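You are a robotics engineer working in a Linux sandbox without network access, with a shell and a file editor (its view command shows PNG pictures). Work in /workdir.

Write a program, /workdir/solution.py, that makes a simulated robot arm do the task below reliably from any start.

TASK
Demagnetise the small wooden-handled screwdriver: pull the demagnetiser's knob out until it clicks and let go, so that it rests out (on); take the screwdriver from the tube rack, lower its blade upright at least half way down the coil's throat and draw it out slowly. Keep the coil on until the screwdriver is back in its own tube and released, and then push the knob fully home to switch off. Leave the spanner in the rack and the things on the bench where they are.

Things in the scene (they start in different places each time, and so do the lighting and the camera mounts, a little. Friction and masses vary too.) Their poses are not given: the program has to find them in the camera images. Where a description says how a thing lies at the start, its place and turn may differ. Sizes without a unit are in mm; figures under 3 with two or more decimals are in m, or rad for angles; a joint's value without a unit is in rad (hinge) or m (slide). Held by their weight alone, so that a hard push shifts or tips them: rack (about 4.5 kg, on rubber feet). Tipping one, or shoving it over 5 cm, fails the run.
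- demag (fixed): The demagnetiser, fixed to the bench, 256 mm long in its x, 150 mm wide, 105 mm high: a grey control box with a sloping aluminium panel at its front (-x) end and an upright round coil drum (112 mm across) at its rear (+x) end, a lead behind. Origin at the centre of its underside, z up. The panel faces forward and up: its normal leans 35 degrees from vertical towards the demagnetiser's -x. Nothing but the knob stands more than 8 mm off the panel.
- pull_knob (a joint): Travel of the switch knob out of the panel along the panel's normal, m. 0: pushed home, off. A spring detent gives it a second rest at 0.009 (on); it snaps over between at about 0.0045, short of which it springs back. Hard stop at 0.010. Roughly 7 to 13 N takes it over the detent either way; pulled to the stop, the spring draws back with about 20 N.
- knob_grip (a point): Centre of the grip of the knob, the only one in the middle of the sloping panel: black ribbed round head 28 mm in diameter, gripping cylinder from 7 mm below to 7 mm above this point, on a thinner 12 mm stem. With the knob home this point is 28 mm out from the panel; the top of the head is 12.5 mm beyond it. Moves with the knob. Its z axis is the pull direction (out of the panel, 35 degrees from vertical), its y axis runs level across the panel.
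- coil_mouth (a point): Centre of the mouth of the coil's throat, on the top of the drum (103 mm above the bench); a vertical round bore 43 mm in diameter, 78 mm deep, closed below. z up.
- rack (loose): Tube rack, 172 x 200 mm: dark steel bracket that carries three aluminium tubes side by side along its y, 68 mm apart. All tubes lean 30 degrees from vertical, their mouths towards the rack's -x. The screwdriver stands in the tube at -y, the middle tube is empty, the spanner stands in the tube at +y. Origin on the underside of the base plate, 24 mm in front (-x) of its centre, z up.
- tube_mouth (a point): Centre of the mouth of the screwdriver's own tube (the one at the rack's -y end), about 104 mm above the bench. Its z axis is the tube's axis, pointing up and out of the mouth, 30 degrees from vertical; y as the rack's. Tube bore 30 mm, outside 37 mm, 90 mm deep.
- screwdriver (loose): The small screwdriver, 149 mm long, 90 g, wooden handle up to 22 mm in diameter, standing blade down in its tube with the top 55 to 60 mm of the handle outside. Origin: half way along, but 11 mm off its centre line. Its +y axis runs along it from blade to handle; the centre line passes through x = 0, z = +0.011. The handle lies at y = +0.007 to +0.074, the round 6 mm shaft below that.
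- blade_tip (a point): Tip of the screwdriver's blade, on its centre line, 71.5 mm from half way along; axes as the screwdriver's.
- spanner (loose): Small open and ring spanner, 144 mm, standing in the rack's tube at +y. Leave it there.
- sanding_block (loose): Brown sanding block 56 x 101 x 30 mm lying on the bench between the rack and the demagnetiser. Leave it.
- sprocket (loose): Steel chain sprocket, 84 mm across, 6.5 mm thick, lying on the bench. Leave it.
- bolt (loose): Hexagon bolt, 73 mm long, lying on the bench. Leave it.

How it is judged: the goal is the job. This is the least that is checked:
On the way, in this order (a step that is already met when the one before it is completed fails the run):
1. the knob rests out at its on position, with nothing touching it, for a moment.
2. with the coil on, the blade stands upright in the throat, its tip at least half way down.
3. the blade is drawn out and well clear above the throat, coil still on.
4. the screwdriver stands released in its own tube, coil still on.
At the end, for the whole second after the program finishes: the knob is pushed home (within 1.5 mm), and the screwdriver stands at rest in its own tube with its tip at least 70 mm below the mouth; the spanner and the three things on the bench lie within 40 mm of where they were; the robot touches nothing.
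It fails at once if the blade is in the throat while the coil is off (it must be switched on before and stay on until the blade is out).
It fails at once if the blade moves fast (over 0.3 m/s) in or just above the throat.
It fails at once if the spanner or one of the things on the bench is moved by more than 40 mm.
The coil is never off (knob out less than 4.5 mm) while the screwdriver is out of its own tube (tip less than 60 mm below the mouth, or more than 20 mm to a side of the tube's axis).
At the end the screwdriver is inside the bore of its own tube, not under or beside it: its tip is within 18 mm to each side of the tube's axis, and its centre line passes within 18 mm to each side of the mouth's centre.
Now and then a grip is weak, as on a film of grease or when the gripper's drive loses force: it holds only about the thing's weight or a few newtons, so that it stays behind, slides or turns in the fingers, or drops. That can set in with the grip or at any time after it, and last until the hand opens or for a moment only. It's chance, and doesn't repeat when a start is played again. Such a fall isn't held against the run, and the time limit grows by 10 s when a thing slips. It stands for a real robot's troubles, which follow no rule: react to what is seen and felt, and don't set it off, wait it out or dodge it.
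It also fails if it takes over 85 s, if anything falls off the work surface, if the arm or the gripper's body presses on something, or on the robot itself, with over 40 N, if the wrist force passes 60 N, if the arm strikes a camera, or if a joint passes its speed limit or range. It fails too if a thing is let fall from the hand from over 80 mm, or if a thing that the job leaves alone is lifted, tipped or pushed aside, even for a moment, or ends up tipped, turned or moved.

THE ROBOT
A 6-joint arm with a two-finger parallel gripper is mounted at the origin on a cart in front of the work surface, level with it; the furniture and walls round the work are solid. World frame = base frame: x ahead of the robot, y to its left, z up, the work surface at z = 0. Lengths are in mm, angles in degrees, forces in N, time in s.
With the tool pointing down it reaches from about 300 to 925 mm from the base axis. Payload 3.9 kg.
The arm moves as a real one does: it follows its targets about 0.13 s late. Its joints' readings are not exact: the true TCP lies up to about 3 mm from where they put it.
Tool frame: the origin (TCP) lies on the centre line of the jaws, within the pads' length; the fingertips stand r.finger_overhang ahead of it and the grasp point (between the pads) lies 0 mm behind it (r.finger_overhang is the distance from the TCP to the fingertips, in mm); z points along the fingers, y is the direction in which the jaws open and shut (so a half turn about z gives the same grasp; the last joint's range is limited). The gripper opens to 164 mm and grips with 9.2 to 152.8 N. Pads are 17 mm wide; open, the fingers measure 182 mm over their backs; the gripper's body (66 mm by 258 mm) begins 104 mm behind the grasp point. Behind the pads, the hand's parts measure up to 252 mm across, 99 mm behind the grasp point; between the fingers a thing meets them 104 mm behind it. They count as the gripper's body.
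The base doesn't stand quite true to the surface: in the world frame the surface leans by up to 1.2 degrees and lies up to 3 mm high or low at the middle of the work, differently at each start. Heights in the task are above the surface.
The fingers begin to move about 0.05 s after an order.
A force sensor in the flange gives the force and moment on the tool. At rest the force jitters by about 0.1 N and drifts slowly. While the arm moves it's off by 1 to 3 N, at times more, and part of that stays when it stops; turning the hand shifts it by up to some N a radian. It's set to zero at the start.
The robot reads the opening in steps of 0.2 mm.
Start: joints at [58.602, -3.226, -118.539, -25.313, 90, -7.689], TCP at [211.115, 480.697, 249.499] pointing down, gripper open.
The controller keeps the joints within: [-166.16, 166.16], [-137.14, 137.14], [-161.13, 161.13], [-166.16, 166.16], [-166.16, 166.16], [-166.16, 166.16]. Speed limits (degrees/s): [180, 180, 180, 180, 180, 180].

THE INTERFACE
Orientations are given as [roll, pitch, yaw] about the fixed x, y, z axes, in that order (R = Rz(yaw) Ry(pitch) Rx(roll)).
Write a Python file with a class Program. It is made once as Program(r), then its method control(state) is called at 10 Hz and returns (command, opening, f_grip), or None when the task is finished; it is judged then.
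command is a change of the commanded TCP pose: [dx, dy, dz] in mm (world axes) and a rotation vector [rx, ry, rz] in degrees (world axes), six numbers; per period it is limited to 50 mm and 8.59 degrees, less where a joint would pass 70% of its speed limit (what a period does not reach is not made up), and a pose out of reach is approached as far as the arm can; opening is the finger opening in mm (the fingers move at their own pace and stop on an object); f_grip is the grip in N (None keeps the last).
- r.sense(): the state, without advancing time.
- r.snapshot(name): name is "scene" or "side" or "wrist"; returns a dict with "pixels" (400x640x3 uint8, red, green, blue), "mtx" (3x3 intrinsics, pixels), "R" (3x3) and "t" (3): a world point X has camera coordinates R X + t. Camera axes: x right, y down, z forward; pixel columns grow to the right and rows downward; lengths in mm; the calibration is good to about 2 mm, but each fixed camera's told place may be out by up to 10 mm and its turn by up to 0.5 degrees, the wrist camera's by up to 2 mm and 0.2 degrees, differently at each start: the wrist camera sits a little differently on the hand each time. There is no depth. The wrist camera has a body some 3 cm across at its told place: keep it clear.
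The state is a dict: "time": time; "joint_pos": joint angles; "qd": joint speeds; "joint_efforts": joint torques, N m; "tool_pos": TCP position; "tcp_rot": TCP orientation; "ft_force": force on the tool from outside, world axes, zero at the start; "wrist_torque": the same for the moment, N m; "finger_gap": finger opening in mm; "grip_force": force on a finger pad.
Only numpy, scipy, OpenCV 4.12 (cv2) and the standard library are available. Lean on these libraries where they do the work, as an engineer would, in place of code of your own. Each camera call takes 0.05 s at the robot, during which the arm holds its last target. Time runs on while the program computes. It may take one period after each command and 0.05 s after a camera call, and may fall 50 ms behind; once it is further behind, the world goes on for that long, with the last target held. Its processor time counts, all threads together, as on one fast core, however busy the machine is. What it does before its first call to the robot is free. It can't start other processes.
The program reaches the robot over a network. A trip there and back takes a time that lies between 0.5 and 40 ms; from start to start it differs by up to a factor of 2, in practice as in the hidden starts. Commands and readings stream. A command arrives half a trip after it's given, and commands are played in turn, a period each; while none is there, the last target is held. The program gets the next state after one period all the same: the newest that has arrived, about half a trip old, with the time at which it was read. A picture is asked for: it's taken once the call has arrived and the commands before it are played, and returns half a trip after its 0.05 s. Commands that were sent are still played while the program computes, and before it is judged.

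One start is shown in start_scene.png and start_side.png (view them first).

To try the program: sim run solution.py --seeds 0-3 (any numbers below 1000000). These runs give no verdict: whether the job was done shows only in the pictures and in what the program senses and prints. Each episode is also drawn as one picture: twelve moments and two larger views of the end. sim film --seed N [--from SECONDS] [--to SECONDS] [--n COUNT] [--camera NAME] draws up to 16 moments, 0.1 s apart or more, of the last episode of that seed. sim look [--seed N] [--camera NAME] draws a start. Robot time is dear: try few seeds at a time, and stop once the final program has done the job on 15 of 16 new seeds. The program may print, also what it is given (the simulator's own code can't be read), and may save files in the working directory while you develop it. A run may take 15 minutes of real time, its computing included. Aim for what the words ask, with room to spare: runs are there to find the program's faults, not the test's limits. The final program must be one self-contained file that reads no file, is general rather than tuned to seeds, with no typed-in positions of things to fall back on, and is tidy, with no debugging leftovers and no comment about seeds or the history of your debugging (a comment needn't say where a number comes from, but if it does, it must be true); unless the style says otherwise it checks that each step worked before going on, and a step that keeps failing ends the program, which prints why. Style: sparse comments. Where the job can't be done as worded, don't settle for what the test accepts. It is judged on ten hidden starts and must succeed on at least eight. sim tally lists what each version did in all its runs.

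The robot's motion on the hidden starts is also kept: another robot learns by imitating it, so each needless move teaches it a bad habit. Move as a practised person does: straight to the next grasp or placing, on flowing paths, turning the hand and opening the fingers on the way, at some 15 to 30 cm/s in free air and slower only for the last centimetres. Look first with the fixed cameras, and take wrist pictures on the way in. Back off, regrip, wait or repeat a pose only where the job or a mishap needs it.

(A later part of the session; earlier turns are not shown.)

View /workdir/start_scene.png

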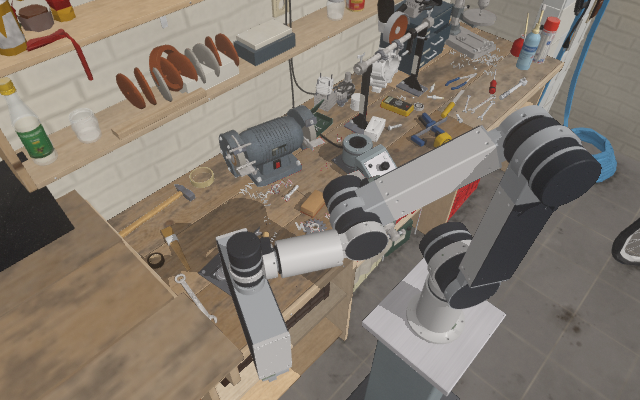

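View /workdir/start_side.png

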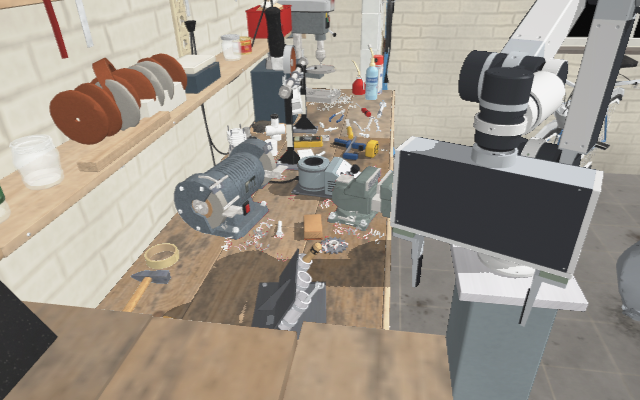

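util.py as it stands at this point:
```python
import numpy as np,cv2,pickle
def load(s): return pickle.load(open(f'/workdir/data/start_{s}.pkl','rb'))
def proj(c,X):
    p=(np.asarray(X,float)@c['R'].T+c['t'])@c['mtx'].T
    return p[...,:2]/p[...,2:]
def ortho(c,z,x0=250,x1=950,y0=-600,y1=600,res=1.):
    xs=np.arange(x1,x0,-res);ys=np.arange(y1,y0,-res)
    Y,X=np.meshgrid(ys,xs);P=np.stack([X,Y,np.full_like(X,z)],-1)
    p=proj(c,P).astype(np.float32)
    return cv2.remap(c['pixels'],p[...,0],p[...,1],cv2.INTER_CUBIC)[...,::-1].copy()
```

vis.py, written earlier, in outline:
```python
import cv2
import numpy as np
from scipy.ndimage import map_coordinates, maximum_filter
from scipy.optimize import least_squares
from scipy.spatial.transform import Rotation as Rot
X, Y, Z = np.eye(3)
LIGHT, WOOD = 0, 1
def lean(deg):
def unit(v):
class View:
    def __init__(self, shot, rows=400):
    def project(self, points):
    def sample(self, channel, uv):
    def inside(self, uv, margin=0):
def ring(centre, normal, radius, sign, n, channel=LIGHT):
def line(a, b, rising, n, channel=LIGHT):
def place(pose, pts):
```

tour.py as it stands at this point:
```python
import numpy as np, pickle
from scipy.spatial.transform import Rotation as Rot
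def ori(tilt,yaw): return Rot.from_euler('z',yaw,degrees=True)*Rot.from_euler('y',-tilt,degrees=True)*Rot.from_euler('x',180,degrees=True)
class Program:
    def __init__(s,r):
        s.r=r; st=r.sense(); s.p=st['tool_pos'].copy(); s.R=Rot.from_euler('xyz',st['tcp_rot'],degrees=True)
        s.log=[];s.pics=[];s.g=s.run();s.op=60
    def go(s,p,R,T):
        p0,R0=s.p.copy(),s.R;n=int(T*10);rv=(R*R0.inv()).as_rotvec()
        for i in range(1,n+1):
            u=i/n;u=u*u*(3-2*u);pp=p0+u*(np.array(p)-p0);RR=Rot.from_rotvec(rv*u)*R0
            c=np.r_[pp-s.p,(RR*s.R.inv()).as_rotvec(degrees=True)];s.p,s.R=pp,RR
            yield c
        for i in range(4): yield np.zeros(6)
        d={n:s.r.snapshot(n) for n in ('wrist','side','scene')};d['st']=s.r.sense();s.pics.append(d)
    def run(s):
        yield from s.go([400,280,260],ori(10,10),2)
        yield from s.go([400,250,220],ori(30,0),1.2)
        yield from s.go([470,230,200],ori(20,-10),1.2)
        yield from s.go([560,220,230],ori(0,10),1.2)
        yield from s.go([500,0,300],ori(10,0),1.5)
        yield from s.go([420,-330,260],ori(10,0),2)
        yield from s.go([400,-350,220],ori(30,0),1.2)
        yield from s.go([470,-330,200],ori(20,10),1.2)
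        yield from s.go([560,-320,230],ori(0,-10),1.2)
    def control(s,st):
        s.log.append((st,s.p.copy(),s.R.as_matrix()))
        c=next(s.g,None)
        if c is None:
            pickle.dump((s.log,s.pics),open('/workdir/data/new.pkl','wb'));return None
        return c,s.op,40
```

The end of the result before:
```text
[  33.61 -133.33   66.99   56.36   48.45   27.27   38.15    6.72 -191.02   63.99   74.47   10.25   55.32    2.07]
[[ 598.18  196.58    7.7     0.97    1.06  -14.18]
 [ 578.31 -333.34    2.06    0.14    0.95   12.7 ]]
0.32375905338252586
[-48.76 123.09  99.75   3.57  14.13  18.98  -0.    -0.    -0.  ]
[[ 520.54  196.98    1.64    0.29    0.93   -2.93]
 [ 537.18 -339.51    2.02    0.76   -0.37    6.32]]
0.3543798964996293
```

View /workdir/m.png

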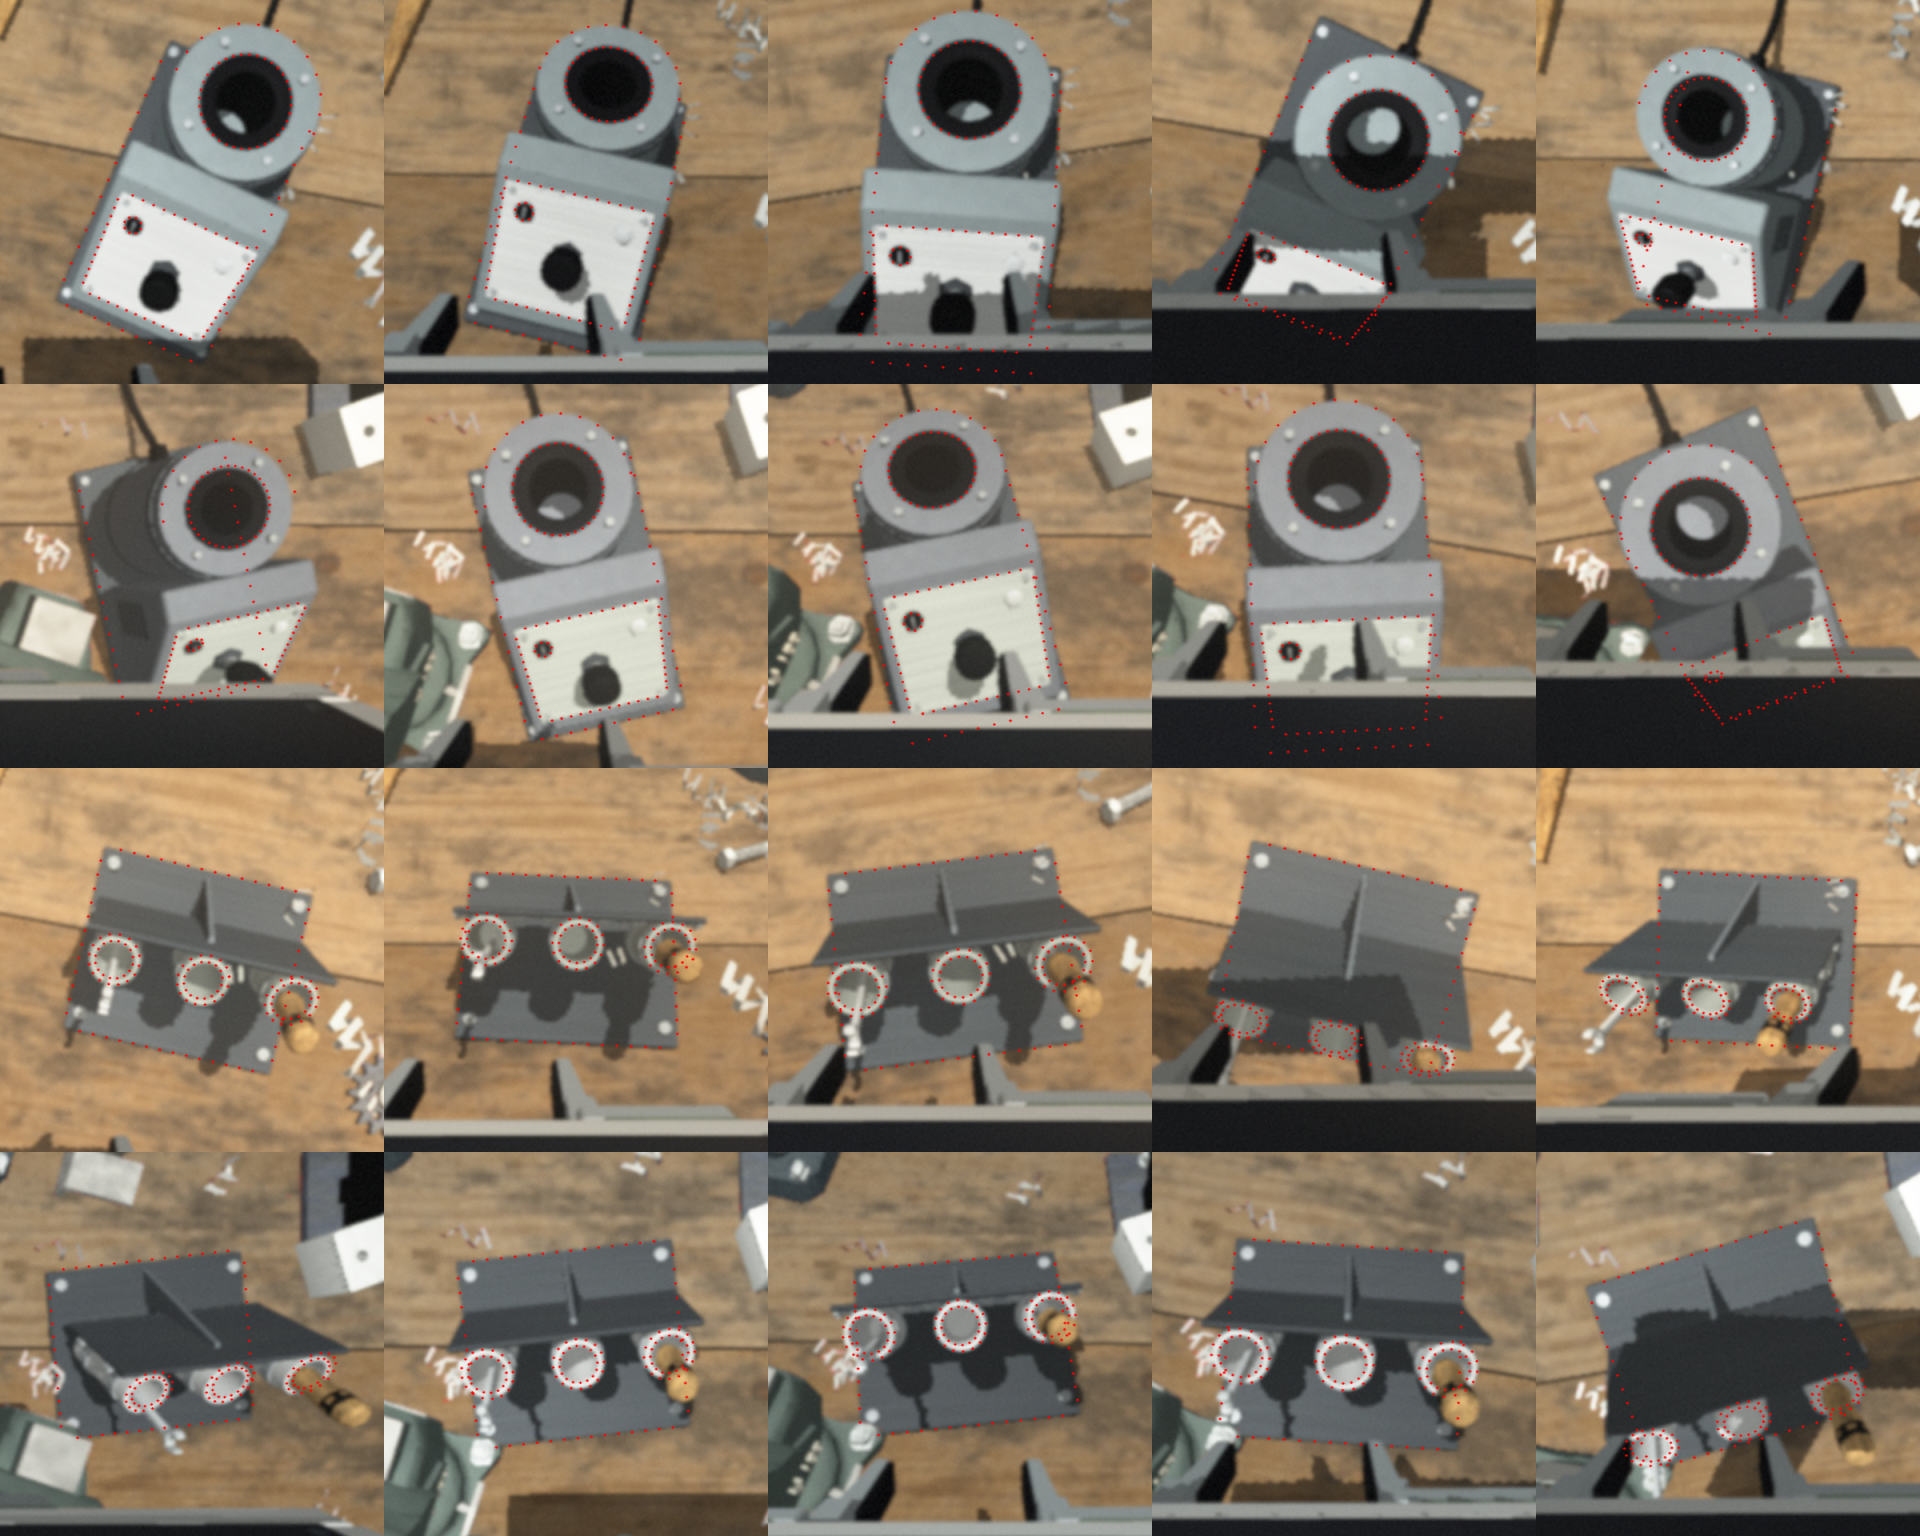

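```bash
cd /workdir; cat >> vis.py <<'E'

PANEL_OUT = lean(35)
PANEL_UP = np.cross(Y, PANEL_OUT)
PANEL = np.array([-133.3, 0, 67.0])
TUBE_OUT = lean(30)
def demag_edges():
    def corner(i, j):
        return PANEL + 48.4 * i * PANEL_UP + 56.2 * j * Y
    return np.vstack([
        ring(103 * Z, Z, 33.7, 1, 32),
        ring(103 * Z, Z, 55.5, 1, 20, WOOD)[np.r_[0:6, 15:20]],
        line(corner(1, -1), corner(1, 1), -PANEL_UP, 10),
        line(corner(-1, -1), corner(-1, 1), PANEL_UP, 8),
        line(corner(-1, 1), corner(1, 1), -Y, 10),
        line(corner(-1, -1), corner(1, -1), Y, 10),
        ring(PANEL + 27.3 * PANEL_UP + 38.1 * Y + 2 * PANEL_OUT, PANEL_OUT, 6.7, 1, 6),
        line([-191, -74.5, 10], [-191, 74.5, 10], -X, 6, WOOD),
        line([-191, 74.5, 10], [64, 74.5, 10], Y, 8, WOOD),
        line([-191, -74.5, 10], [64, -74.5, 10], -Y, 8, WOOD)])
def rack_edges():
    rims = [ring(np.array([0, y, 104.0]), TUBE_OUT, r, s, 12) for y in (-68, 0, 68) for r, s in ((14.2, 1), (19, -1))]
    return np.vstack(rims + [
        line([-48.8, -100, 4], [-48.8, 100, 4], -X, 14, WOOD),
        line([123, -100, 4], [123, 100, 4], X, 14, WOOD),
        line([-48.8, 100, 4], [123, 100, 4], Y, 10, WOOD),
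        line([-48.8, -100, 4], [123, -100, 4], -Y, 10, WOOD)])

def match(view, edges, xs, ys, yaws, cell):
    pad = int(215 / cell)
    size = (len(ys) + 2 * pad, len(xs) + 2 * pad)
    planes = {}
    def plane(z, channel):
        if (z, channel) not in planes:
            H = view.K @ np.c_[cell * view.R[:, 1], cell * view.R[:, 0], view.R @ [xs[0] - pad * cell, ys[0] - pad * cell, z] + view.t]
            planes[z, channel] = cv2.warpPerspective(view.maps[channel][:view.rows], H, size, flags=cv2.INTER_LINEAR | cv2.WARP_INVERSE_MAP, borderMode=cv2.BORDER_REPLICATE)
        return planes[z, channel]
    scores = np.zeros((len(yaws), len(xs), len(ys)), np.float32)
    for score, yaw in zip(scores, yaws):
        pose = np.r_[0, 0, 0, 0, 0, yaw]
        half = np.where(edges[:, 9:] == WOOD, 5, 3) * edges[:, 6:9]
        ends = [place(pose, edges[:, :3] + s * half) for s in (1, -1)]
        ends = [np.round(e / [cell, cell, 3]).astype(int) * [1, 1, 3] + [pad, pad, 0] for e in ends]
        for a, b, channel in zip(*ends, edges[:, 9].astype(int)):
            hi, lo = (plane(z, channel)[i:i + len(xs), j:j + len(ys)] for i, j, z in (a.tolist(), b.tolist()))
            score += np.clip(hi - lo, -0.15, 0.15)
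    return scores / (0.15 * len(edges))
E
cat > tcoarse.py <<'E'
from util import *
from vis import *
import time
xs=np.arange(400,700,3.);ys=np.arange(-500,450,3.);yaws=np.arange(-32,33,4.)
o=[]
for s in range(20):
    d=load(s);V=[View(d[n]) for n in ('side','scene')];ims=[d[n]['pixels'][...,::-1].copy() for n in ('side','scene')]
    ims=[cv2.resize(i,None,fx=2,fy=2) for i in ims]
    for name,E in (('demag',demag_edges()),('rack',rack_edges())):
        t=time.time();S=[match(v,E,xs,ys,yaws,3.) for v in V];t=time.time()-t
        C=sum(maximum_filter(a,(3,7,7)) for a in S)/2+.1*(S[0]+S[1])
        out=''
        for a in S+[C]:
            k=np.unravel_index(a.argmax(),a.shape);b=a.max(0).copy();b[max(k[1]-20,0):k[1]+20,max(k[2]-20,0):k[2]+20]=0
            out+=' | %4d %4d %3d  %.2f/%.2f'%(xs[k[1]],ys[k[2]],yaws[k[0]],a.max(),b.max())
        print(s,name.ljust(5),out,'%.2f'%t)
        for v,im in zip(V,ims):
            for p in v.project(place(np.r_[xs[k[1]],ys[k[2]],0,0,0,yaws[k[0]]],E[:,:3])): cv2.circle(im,tuple((2*p+.5).astype(int)),1,(0,0,255) if name=='rack' else (0,255,0),-1)
    o.append(ims[0][240:700,420:820])
cv2.imwrite('m.png',np.vstack([np.hstack(o[i*5:i*5+5]) for i in range(4)]))
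E
python3 tcoarse.py
```

View /workdir/m.png

```text
0 demag  |  598  205 -12  0.84/0.29 |  592  193  -8  0.53/0.31 |  595  196 -16  0.79/0.30 0.11
0 rack   |  532 -308   4  0.27/0.27 |  520 -335   4  0.46/0.29 |  523 -335   4  0.38/0.27 0.11
1 demag  |  577 -344  12  0.53/0.35 |  583 -320  16  0.63/0.35 |  580 -335   8  0.66/0.30 0.11
1 rack   |  520  193  -4  0.65/0.41 |  526  199  -4  0.43/0.33 |  520  193  -4  0.62/0.39 0.11
2 demag  |  589  208 -12  0.85/0.33 |  571  211 -12  0.58/0.34 |  583  211 -12  0.81/0.27 0.11
2 rack   |  433 -398 -12  0.30/0.27 |  406 -407 -12  0.35/0.23 |  421 -404 -16  0.28/0.22 0.11
3 demag  |  568 -362   0  0.55/0.33 |  571 -341   4  0.54/0.39 |  568 -359   0  0.63/0.30 0.12
3 rack   |  406  313 -12  0.38/0.36 |  457  283 -20  0.20/0.19 |  403  313  -8  0.32/0.29 0.11
4 demag  |  619  226 -12  0.84/0.28 |  616  226 -24  0.53/0.35 |  619  226 -12  0.80/0.30 0.11
4 rack   |  466 -368  -8  0.33/0.28 |  466 -383  -8  0.51/0.33 |  466 -377  -8  0.46/0.30 0.10
5 demag  |  568 -344  -4  0.62/0.32 |  574 -356  -4  0.60/0.41 |  571 -350  -4  0.72/0.30 0.10
5 rack   |  586  148 -12  0.77/0.52 |  592  151 -12  0.65/0.45 |  586  148 -12  0.81/0.55 0.12
6 demag  |  598  211  -4  0.82/0.30 |  610  217   0  0.51/0.31 |  601  211  -4  0.76/0.30 0.13
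6 rack   |  493 -359  -4  0.32/0.28 |  511 -356  -4  0.59/0.43 |  502 -362   0  0.49/0.32 0.10
7 demag  |  583 -335  -8  0.52/0.30 |  559 -326  -8  0.58/0.34 |  571 -329  -8  0.59/0.31 0.11
7 rack   |  529  211  12  0.63/0.42 |  514  217   8  0.31/0.23 |  523  214   8  0.52/0.34 0.10
8 demag  |  580  280   8  0.77/0.28 |  478  298 -24  0.34/0.32 |  580  277   4  0.60/0.31 0.12
8 rack   |  460 -470  -4  0.30/0.19 |  481 -452  -4  0.55/0.33 |  472 -461   0  0.42/0.26 0.10
9 demag  |  604 -272  12  0.48/0.30 |  598 -308   8  0.63/0.36 |  598 -290  12  0.57/0.34 0.11
9 rack   |  508  262  12  0.55/0.33 |  502  244  12  0.26/0.23 |  505  253  12  0.44/0.27 0.10
10 demag  |  622  205  -8  0.80/0.29 |  628  196  -4  0.54/0.34 |  625  199  -8  0.78/0.27 0.10
10 rack   |  472  199  -8  0.23/0.23 |  430 -422   8  0.38/0.28 |  430 -422   8  0.34/0.28 0.10
11 demag  |  583  223 -12  0.83/0.25 |  559  220 -12  0.41/0.36 |  571  223 -16  0.61/0.29 0.13
11 rack   |  505 -380 -12  0.26/0.25 |  481 -371 -12  0.39/0.29 |  487 -374 -12  0.29/0.24 0.11
12 demag  |  589 -380  -8  0.52/0.28 |  586 -377  -8  0.61/0.38 |  589 -380  -8  0.68/0.34 0.11
12 rack   |  433  205 -12  0.74/0.46 |  448  277 -24  0.22/0.22 |  433  205 -12  0.56/0.37 0.10
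13 demag  |  568 -332   0  0.49/0.30 |  568 -332  -4  0.61/0.37 |  565 -332  -4  0.65/0.30 0.12
13 rack   |  547  166 -16  0.74/0.43 |  550  166 -16  0.52/0.33 |  550  166 -16  0.75/0.45 0.12
14 demag  |  604 -329  12  0.51/0.32 |  598 -317  12  0.57/0.32 |  601 -323   8  0.62/0.28 0.12
14 rack   |  604  148   4  0.61/0.40 |  595  157   8  0.50/0.38 |  601  148   4  0.63/0.41 0.11
15 demag  |  598  259 -12  0.86/0.32 |  586  253   8  0.38/0.35 |  598  253 -16  0.70/0.29 0.12
15 rack   |  445 -368  -4  0.34/0.22 |  436 -380  -4  0.42/0.33 |  436 -380  -4  0.42/0.30 0.11
16 demag  |  604 -398  -4  0.52/0.28 |  592 -359  -4  0.63/0.39 |  604 -380  -8  0.51/0.30 0.13
16 rack   |  427  271  12  0.48/0.39 |  454 -134  12  0.25/0.23 |  424  271  12  0.41/0.33 0.11
17 demag  |  613  175  -4  0.78/0.33 |  628  196   0  0.54/0.32 |  616  184  -4  0.73/0.33 0.10
17 rack   |  451 -446   4  0.27/0.23 |  460 -422   4  0.44/0.29 |  454 -431   0  0.35/0.24 0.11
18 demag  |  610 -338 -12  0.55/0.35 |  604 -350 -12  0.65/0.34 |  607 -347 -12  0.70/0.34 0.10
18 rack   |  598  226   0  0.65/0.40 |  598  217   0  0.50/0.32 |  598  223   0  0.66/0.41 0.11
19 demag  |  592 -335  -8  0.58/0.37 |  571 -338 -12  0.62/0.36 |  583 -338  -8  0.66/0.30 0.13
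19 rack   |  532  190   0  0.65/0.40 |  514  193   0  0.47/0.33 |  523  193  -4  0.60/0.38 0.11
```

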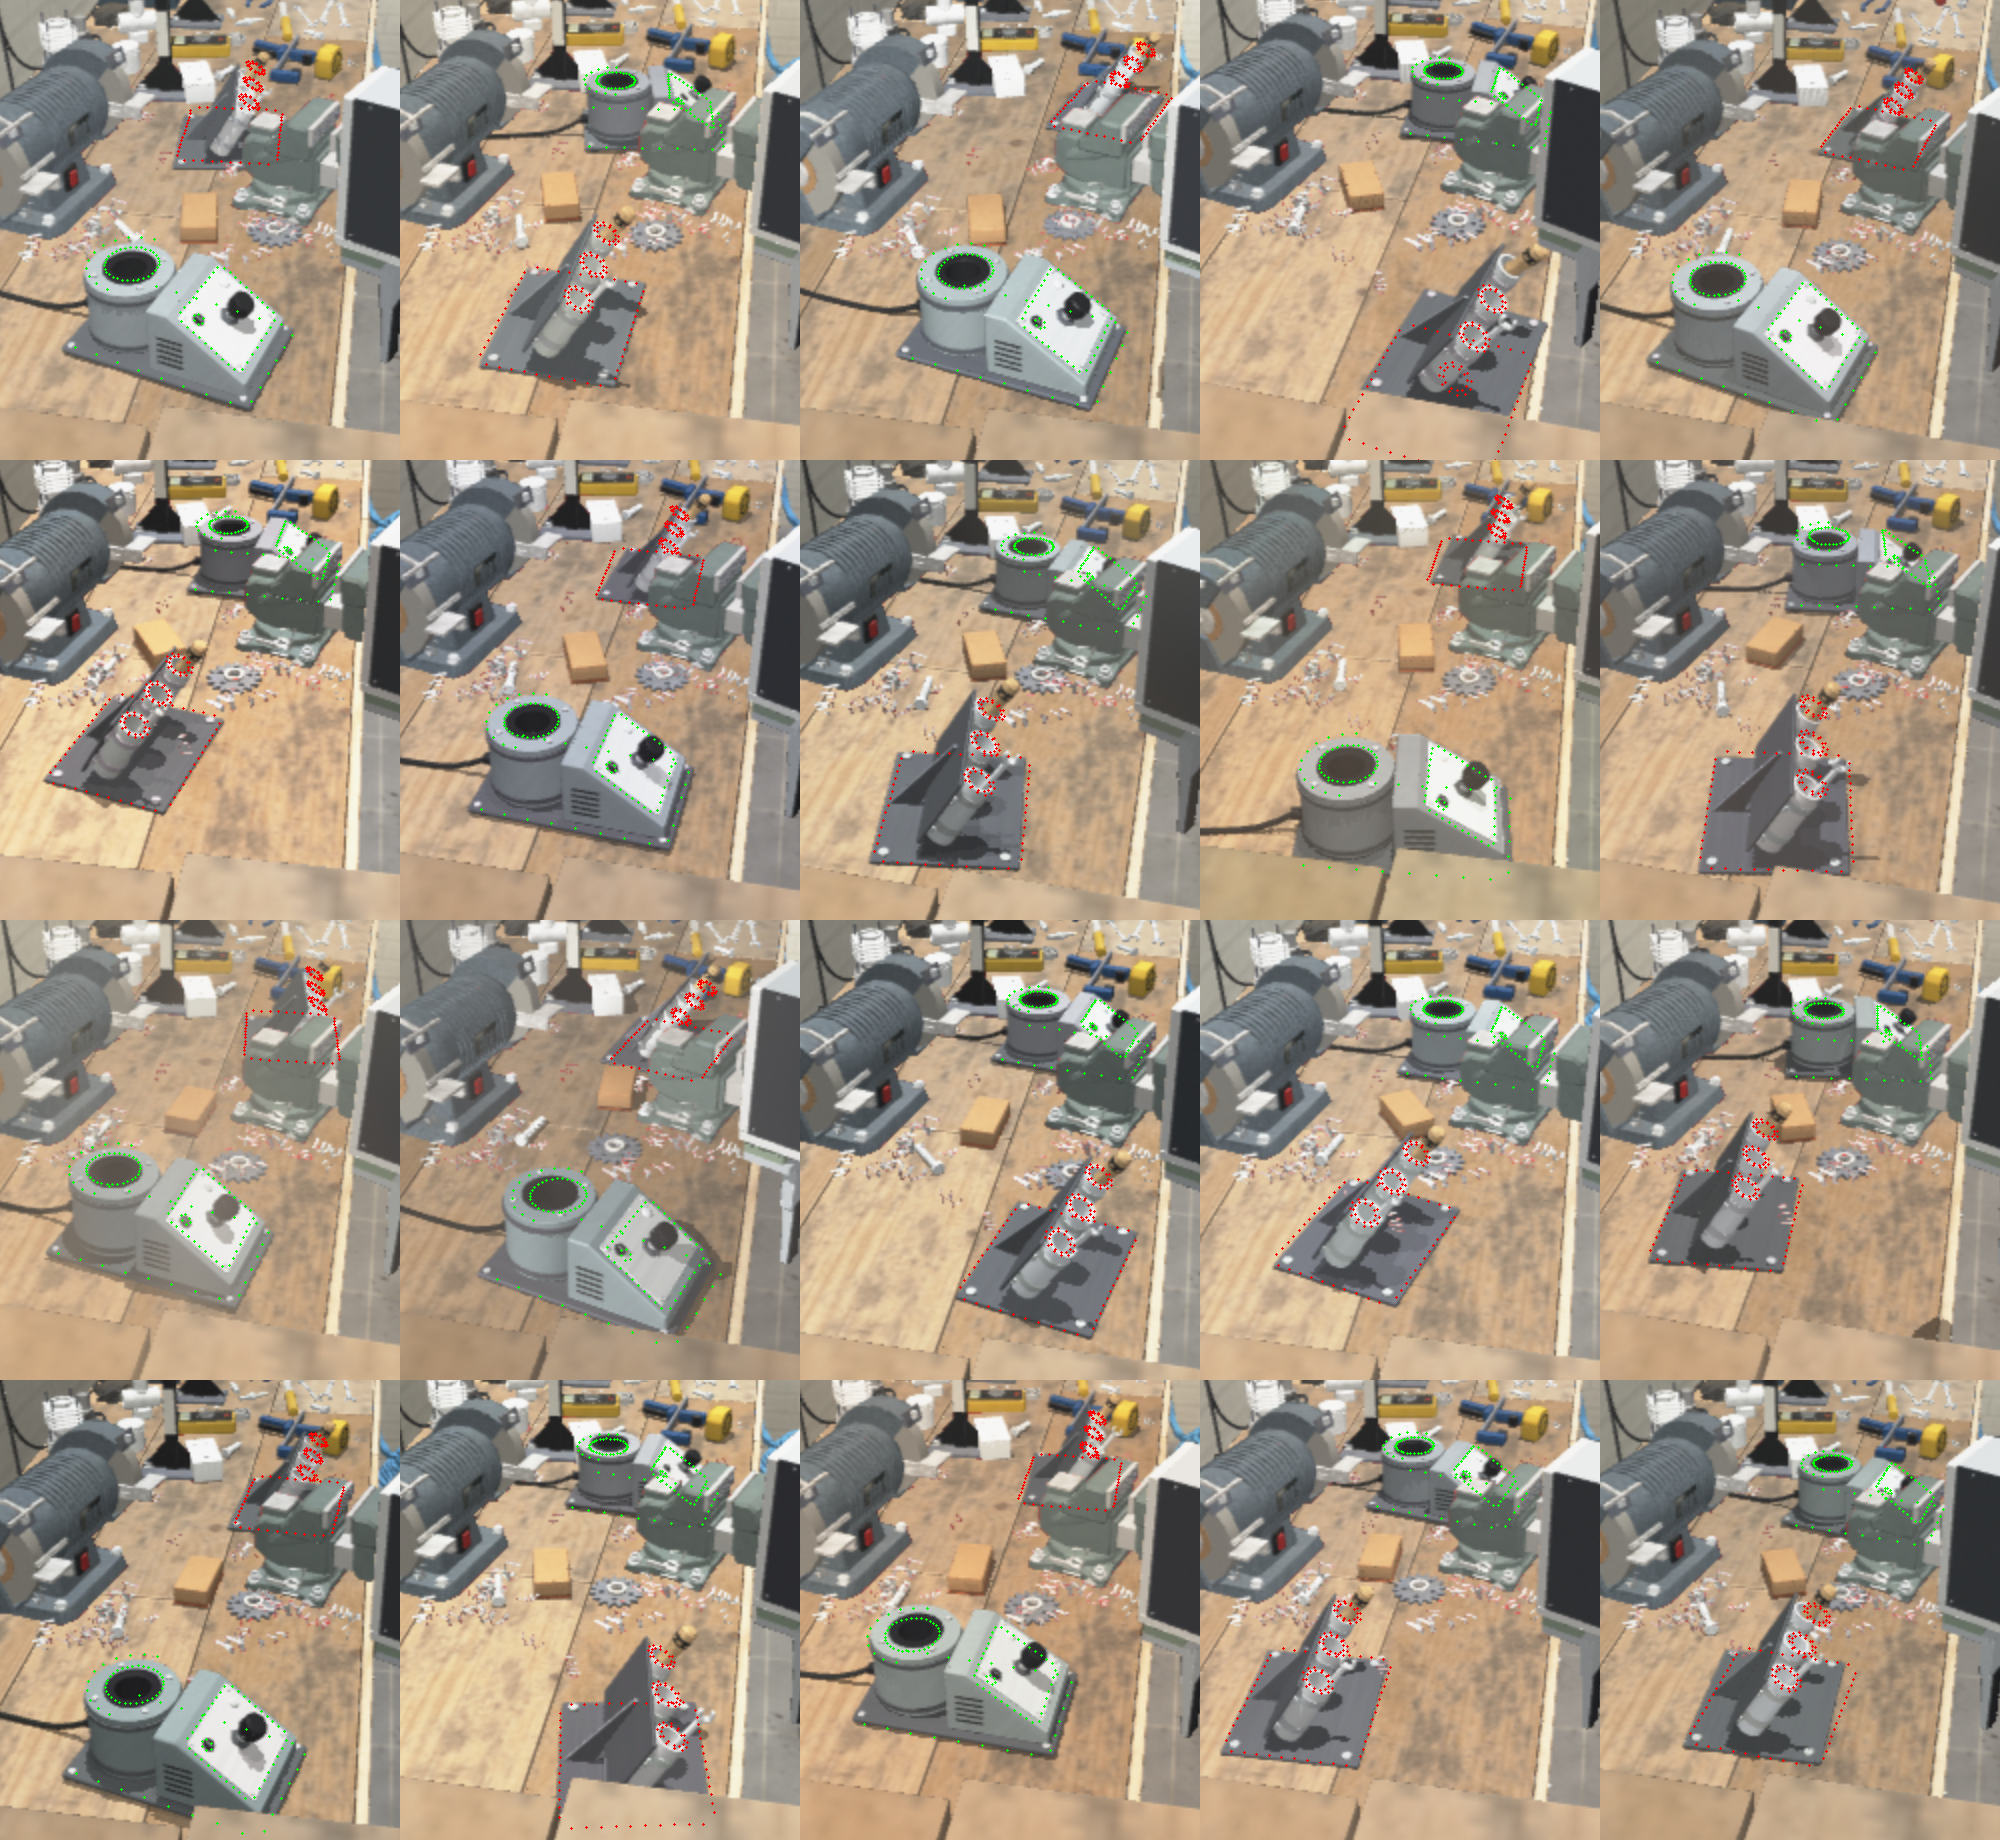

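```bash
cd /workdir; python3 -c "
from util import *
T=pickle.load(open('data/tour_0.pkl','rb'))[1]
o=[]
for n,i,box in (('side',3,(230,40,430,260)),('scene',3,(270,10,470,230))):
    c=T[7 if n=='scene' else 0][n] if 0 else (load(0)[n] if n=='scene' else T[4][n]);k=5
    im=cv2.resize(c['pixels'][box[1]:box[3],box[0]:box[2],::-1],None,fx=k,fy=k,interpolation=cv2.INTER_CUBIC);o.append(im)
cv2.imwrite('m.png',np.hstack(o))
"
```

View /workdir/m.png

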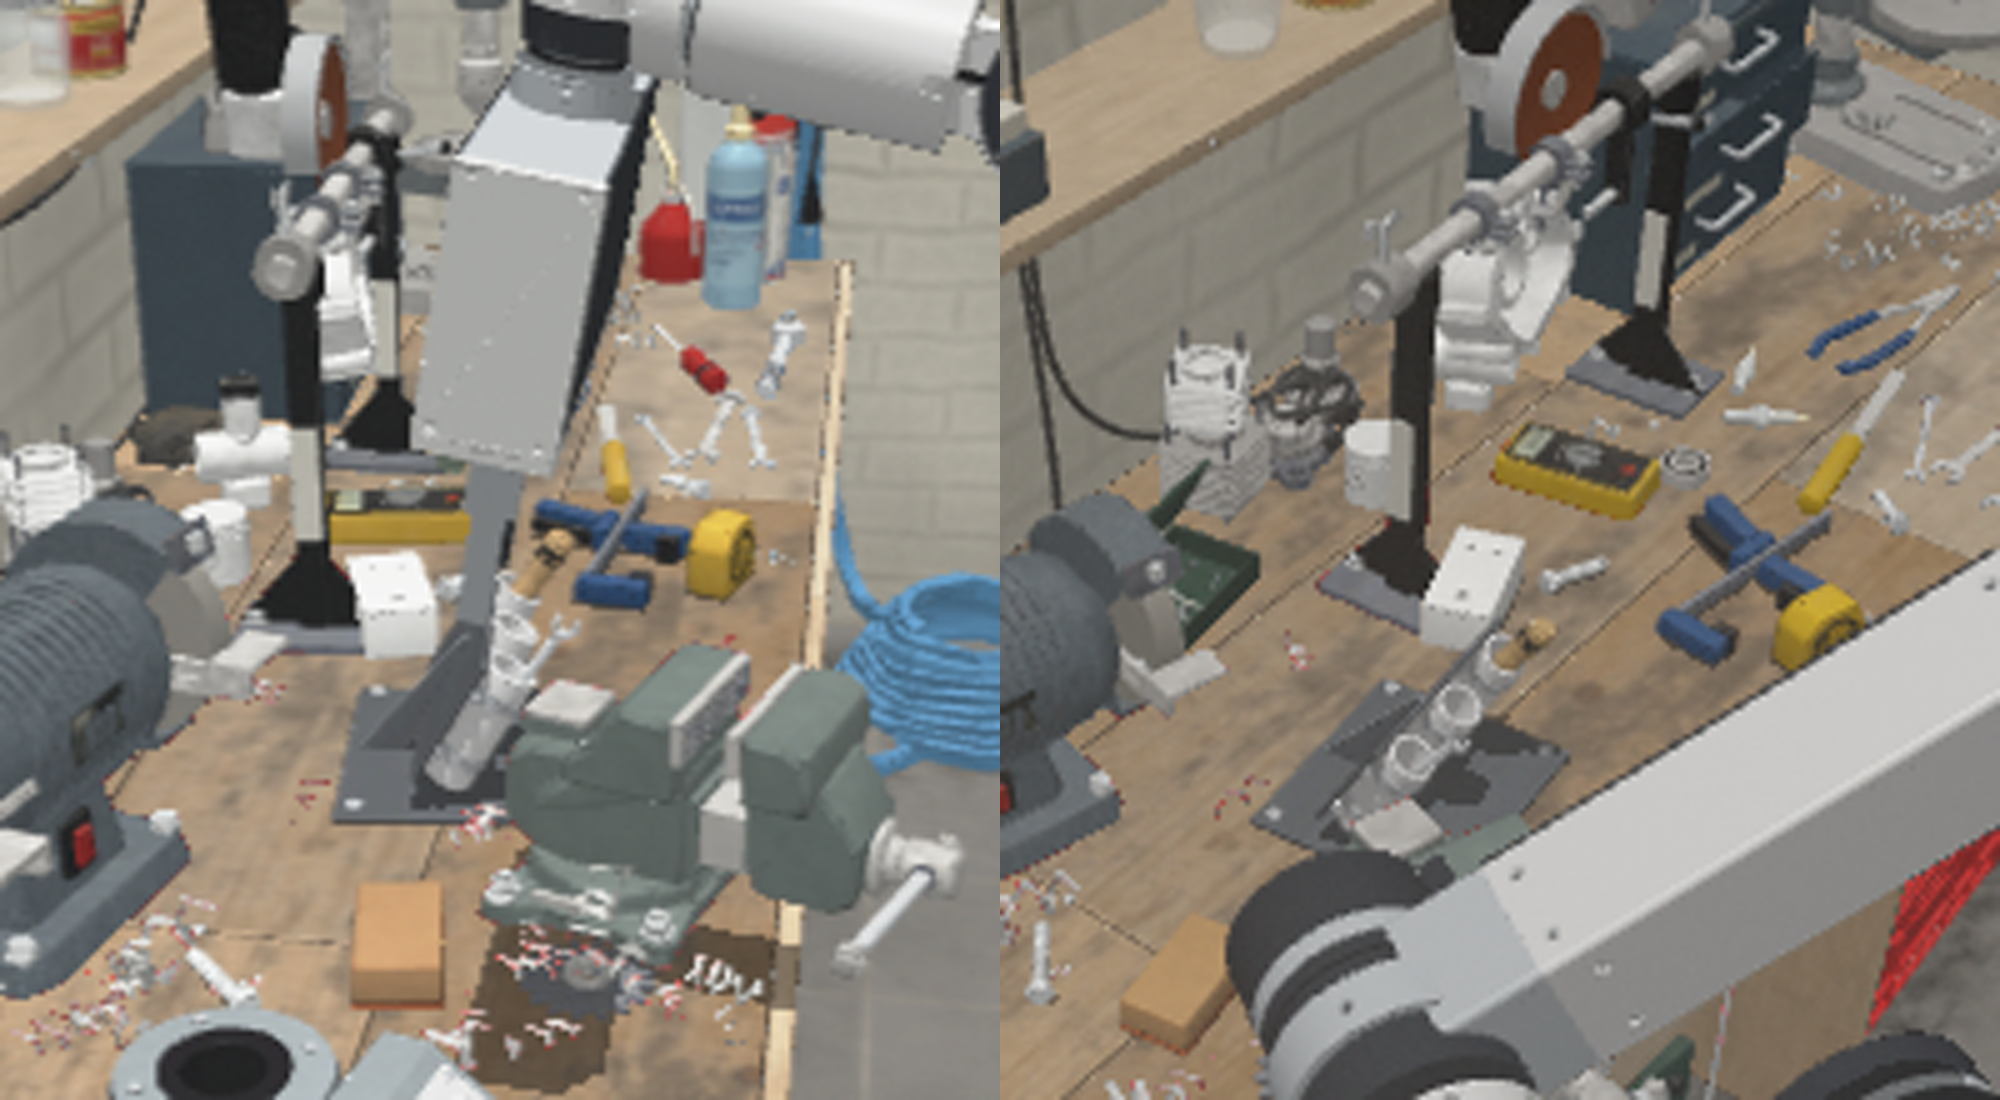

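```bash
cd /workdir; cat > t2.py <<'E'
exec(open('tri.py').read().split("a=dict")[0])
S=T[0][4]['side'];C=load(0)['scene']
g=lambda p,x,y:(x+p[0]/5-.5,y+p[1]/5-.5)
for n,a,b in (('bar end',(283,268),(370,295)),('wingnut',(280,190),(380,215)),('anvil',(570,700),(400,828)),('grinder',(100,500),(110,500)),('guard',(197,540),(155,570)),('rest',(270,640),(215,660))):
    print(n,tri([ray(S,g(a,230,40)),ray(C,g(b,270,10))]))
print('jaw',tri([ray(S,g((680,645),230,40)),ray(T[0][6]['wrist'],(195,243))]))
print('jaw near',tri([ray(S,g((618,708),230,40)),ray(T[0][5]['wrist'],(115,215))]), tri([ray(T[0][6]['wrist'],(62,243)),ray(T[0][5]['wrist'],(110,238))]))
from scipy.spatial.transform import Rotation as Rot
def ik(p,R):
    w=p-294.29*R[:,2];r=np.hypot(w[0],w[1]);q1=np.arctan2(w[1],w[0])-np.arcsin(70.23/r);rr=np.sqrt(r*r-70.23**2)
    L=Rot.from_euler('z',-q1).as_matrix()@R;z=L[:,2];q5=90+np.degrees(np.arcsin(z[1]));ph=np.arctan2(-z[2],z[0])
    a=np.array([rr-222.65*np.sin(ph),w[2]-273.52-222.65*np.cos(ph)]);d=np.hypot(*a)
    q3=-np.arccos((d*d-422.98**2-355.59**2)/(2*422.98*355.59));return np.degrees(q1),np.degrees(q3),q5,a[0],a[1]+273.5
def ori(tilt,yaw): return (Rot.from_euler('z',yaw,degrees=True)*Rot.from_euler('y',-tilt,degrees=True)*Rot.from_euler('x',180,degrees=True)).as_matrix()
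print(np.array(ik(np.array([400,250,220.]),ori(30,0))))
for x,y,yaw in ((400,177,-12),(420,137,-12),(440,203,12),(520,129,-3),(586,81,-12),(420,-470,-14),(445,-436,-4),(537,-407,6)):
    print('rack',x,y,yaw)
    for t in (30,20,15,10,5):
        o=-ori(30,yaw)[:,2]
        print('   ',t,[round(ik(np.array([x,y,104])+o*s,ori(t,yaw))[1]) for s in (30,80,130,180)])
for x,y,yaw in ((440,210,-12),(430,260,8),(465,185,-4),(420,-360,0),(455,-320,12)):
    print('knob',x,y,[[round(ik(np.array([x,y,90])-ori(35,yaw)[:,2]*s,ori(t,yaw))[1]) for s in (0,50,100)] for t in (35,25,20,15)])
E
python3 t2.py
```

```text
bar end [ 732.8 -498.7  287.3]
wingnut [ 739.2 -520.   339.9]
anvil [ 479.8 -209.1  102.7]
grinder [ 810.6 -282.3  189.6]
guard [ 733.9 -246.5  181.7]
rest [ 693.5 -262.9  104.7]
jaw [ 409.7 -231.1  136.8]
jaw near [ 432.1 -107.5  155. ] [ 401.  -112.6  167.9]
[  33.3 -154.9   74.1  148.1  378.1]
rack 400 177 -12
    30 [-167, -166, -162, -156]
    20 [-161, -158, -154, -148]
    15 [-157, -154, -150, -145]
    10 [-153, -150, -146, -141]
    5 [-148, -146, -142, -137]
rack 420 137 -12
    30 [-168, -168, -164, -158]
    20 [-161, -160, -155, -150]
    15 [-157, -155, -151, -146]
    10 [-153, -151, -147, -142]
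    5 [-148, -146, -142, -138]
rack 440 203 12
    30 [-164, -167, -166, -161]
    20 [-157, -157, -155, -151]
    15 [-153, -152, -150, -146]
    10 [-148, -147, -145, -141]
    5 [-143, -142, -140, -136]
rack 520 129 -3
    30 [-155, -157, -158, -156]
    20 [-149, -150, -149, -146]
    15 [-145, -145, -144, -141]
    10 [-140, -140, -139, -136]
    5 [-136, -135, -134, -131]
rack 586 81 -12
    30 [-145, -148, -149, -148]
    20 [-140, -141, -141, -139]
    15 [-136, -137, -136, -135]
    10 [-132, -132, -132, -130]
    5 [-127, -127, -127, -125]
rack 420 -470 -14
    30 [-137, -138, -138, -136]
    20 [-131, -132, -131, -129]
    15 [-128, -128, -127, -125]
    10 [-124, -124, -123, -121]
    5 [-120, -120, -119, -117]
rack 445 -436 -4
    30 [-136, -137, -136, -134]
    20 [-131, -131, -130, -127]
    15 [-128, -128, -126, -124]
    10 [-124, -124, -123, -120]
    5 [-120, -120, -119, -117]
rack 537 -407 6
    30 [-127, -128, -127, -126]
    20 [-122, -122, -121, -119]
    15 [-119, -119, -118, -116]
    10 [-115, -115, -114, -112]
    5 [-112, -112, -111, -109]
knob 440 210 [[-157, -161, -162], [-155, -157, -157], [-153, -154, -153], [-150, -151, -149]]
knob 430 260 [[-157, -162, -167], [-155, -158, -160], [-152, -155, -155], [-149, -151, -151]]
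knob 465 185 [[-157, -162, -166], [-155, -158, -159], [-152, -155, -155], [-149, -151, -151]]
knob 420 -360 [[-149, -151, -151], [-144, -146, -145], [-142, -143, -142], [-139, -140, -139]]
knob 455 -320 [[-146, -147, -146], [-142, -143, -142], [-140, -140, -139], [-137, -138, -136]]
```

```bash
cd /workdir; sed -e '/yield from s.go/d' -e 's/    def run(s):/    def run(s):\n        for p,t in (([380,-50,300],3),([330,-130,300],1),([330,-250,300],1),([400,-330,300],1)): yield from s.go(p,ori(0,0),t)/' -e 's/s.op=60/s.op=160/' tour.py > tour2.py; sim run tour2.py --seeds 9; mv data/new.pkl data/vice.pkl; python3 -c "
from util import *
T=pickle.load(open('data/vice.pkl','rb'))[1]
o=[cv2.resize(p['wrist']['pixels'][40:260,x:x+320,::-1],None,fx=3,fy=3,interpolation=cv2.INTER_CUBIC) for p,x in zip(T,(280,220,110,20))]
cv2.imwrite('m.png',np.vstack([np.hstack(o[:2]),np.hstack(o[2:])]))"
```

View /workdir/m.png

```text
seed 9: ran (9.72 s)
  peaks (forces smoothed over 0.04 s; joint_speed as a share of its limit): {'wrist_N': 1.24, 'joint_speed': 0.25}
seed 9 drawn, picture: /workdir/pics/film_25_9.png
1 run
```

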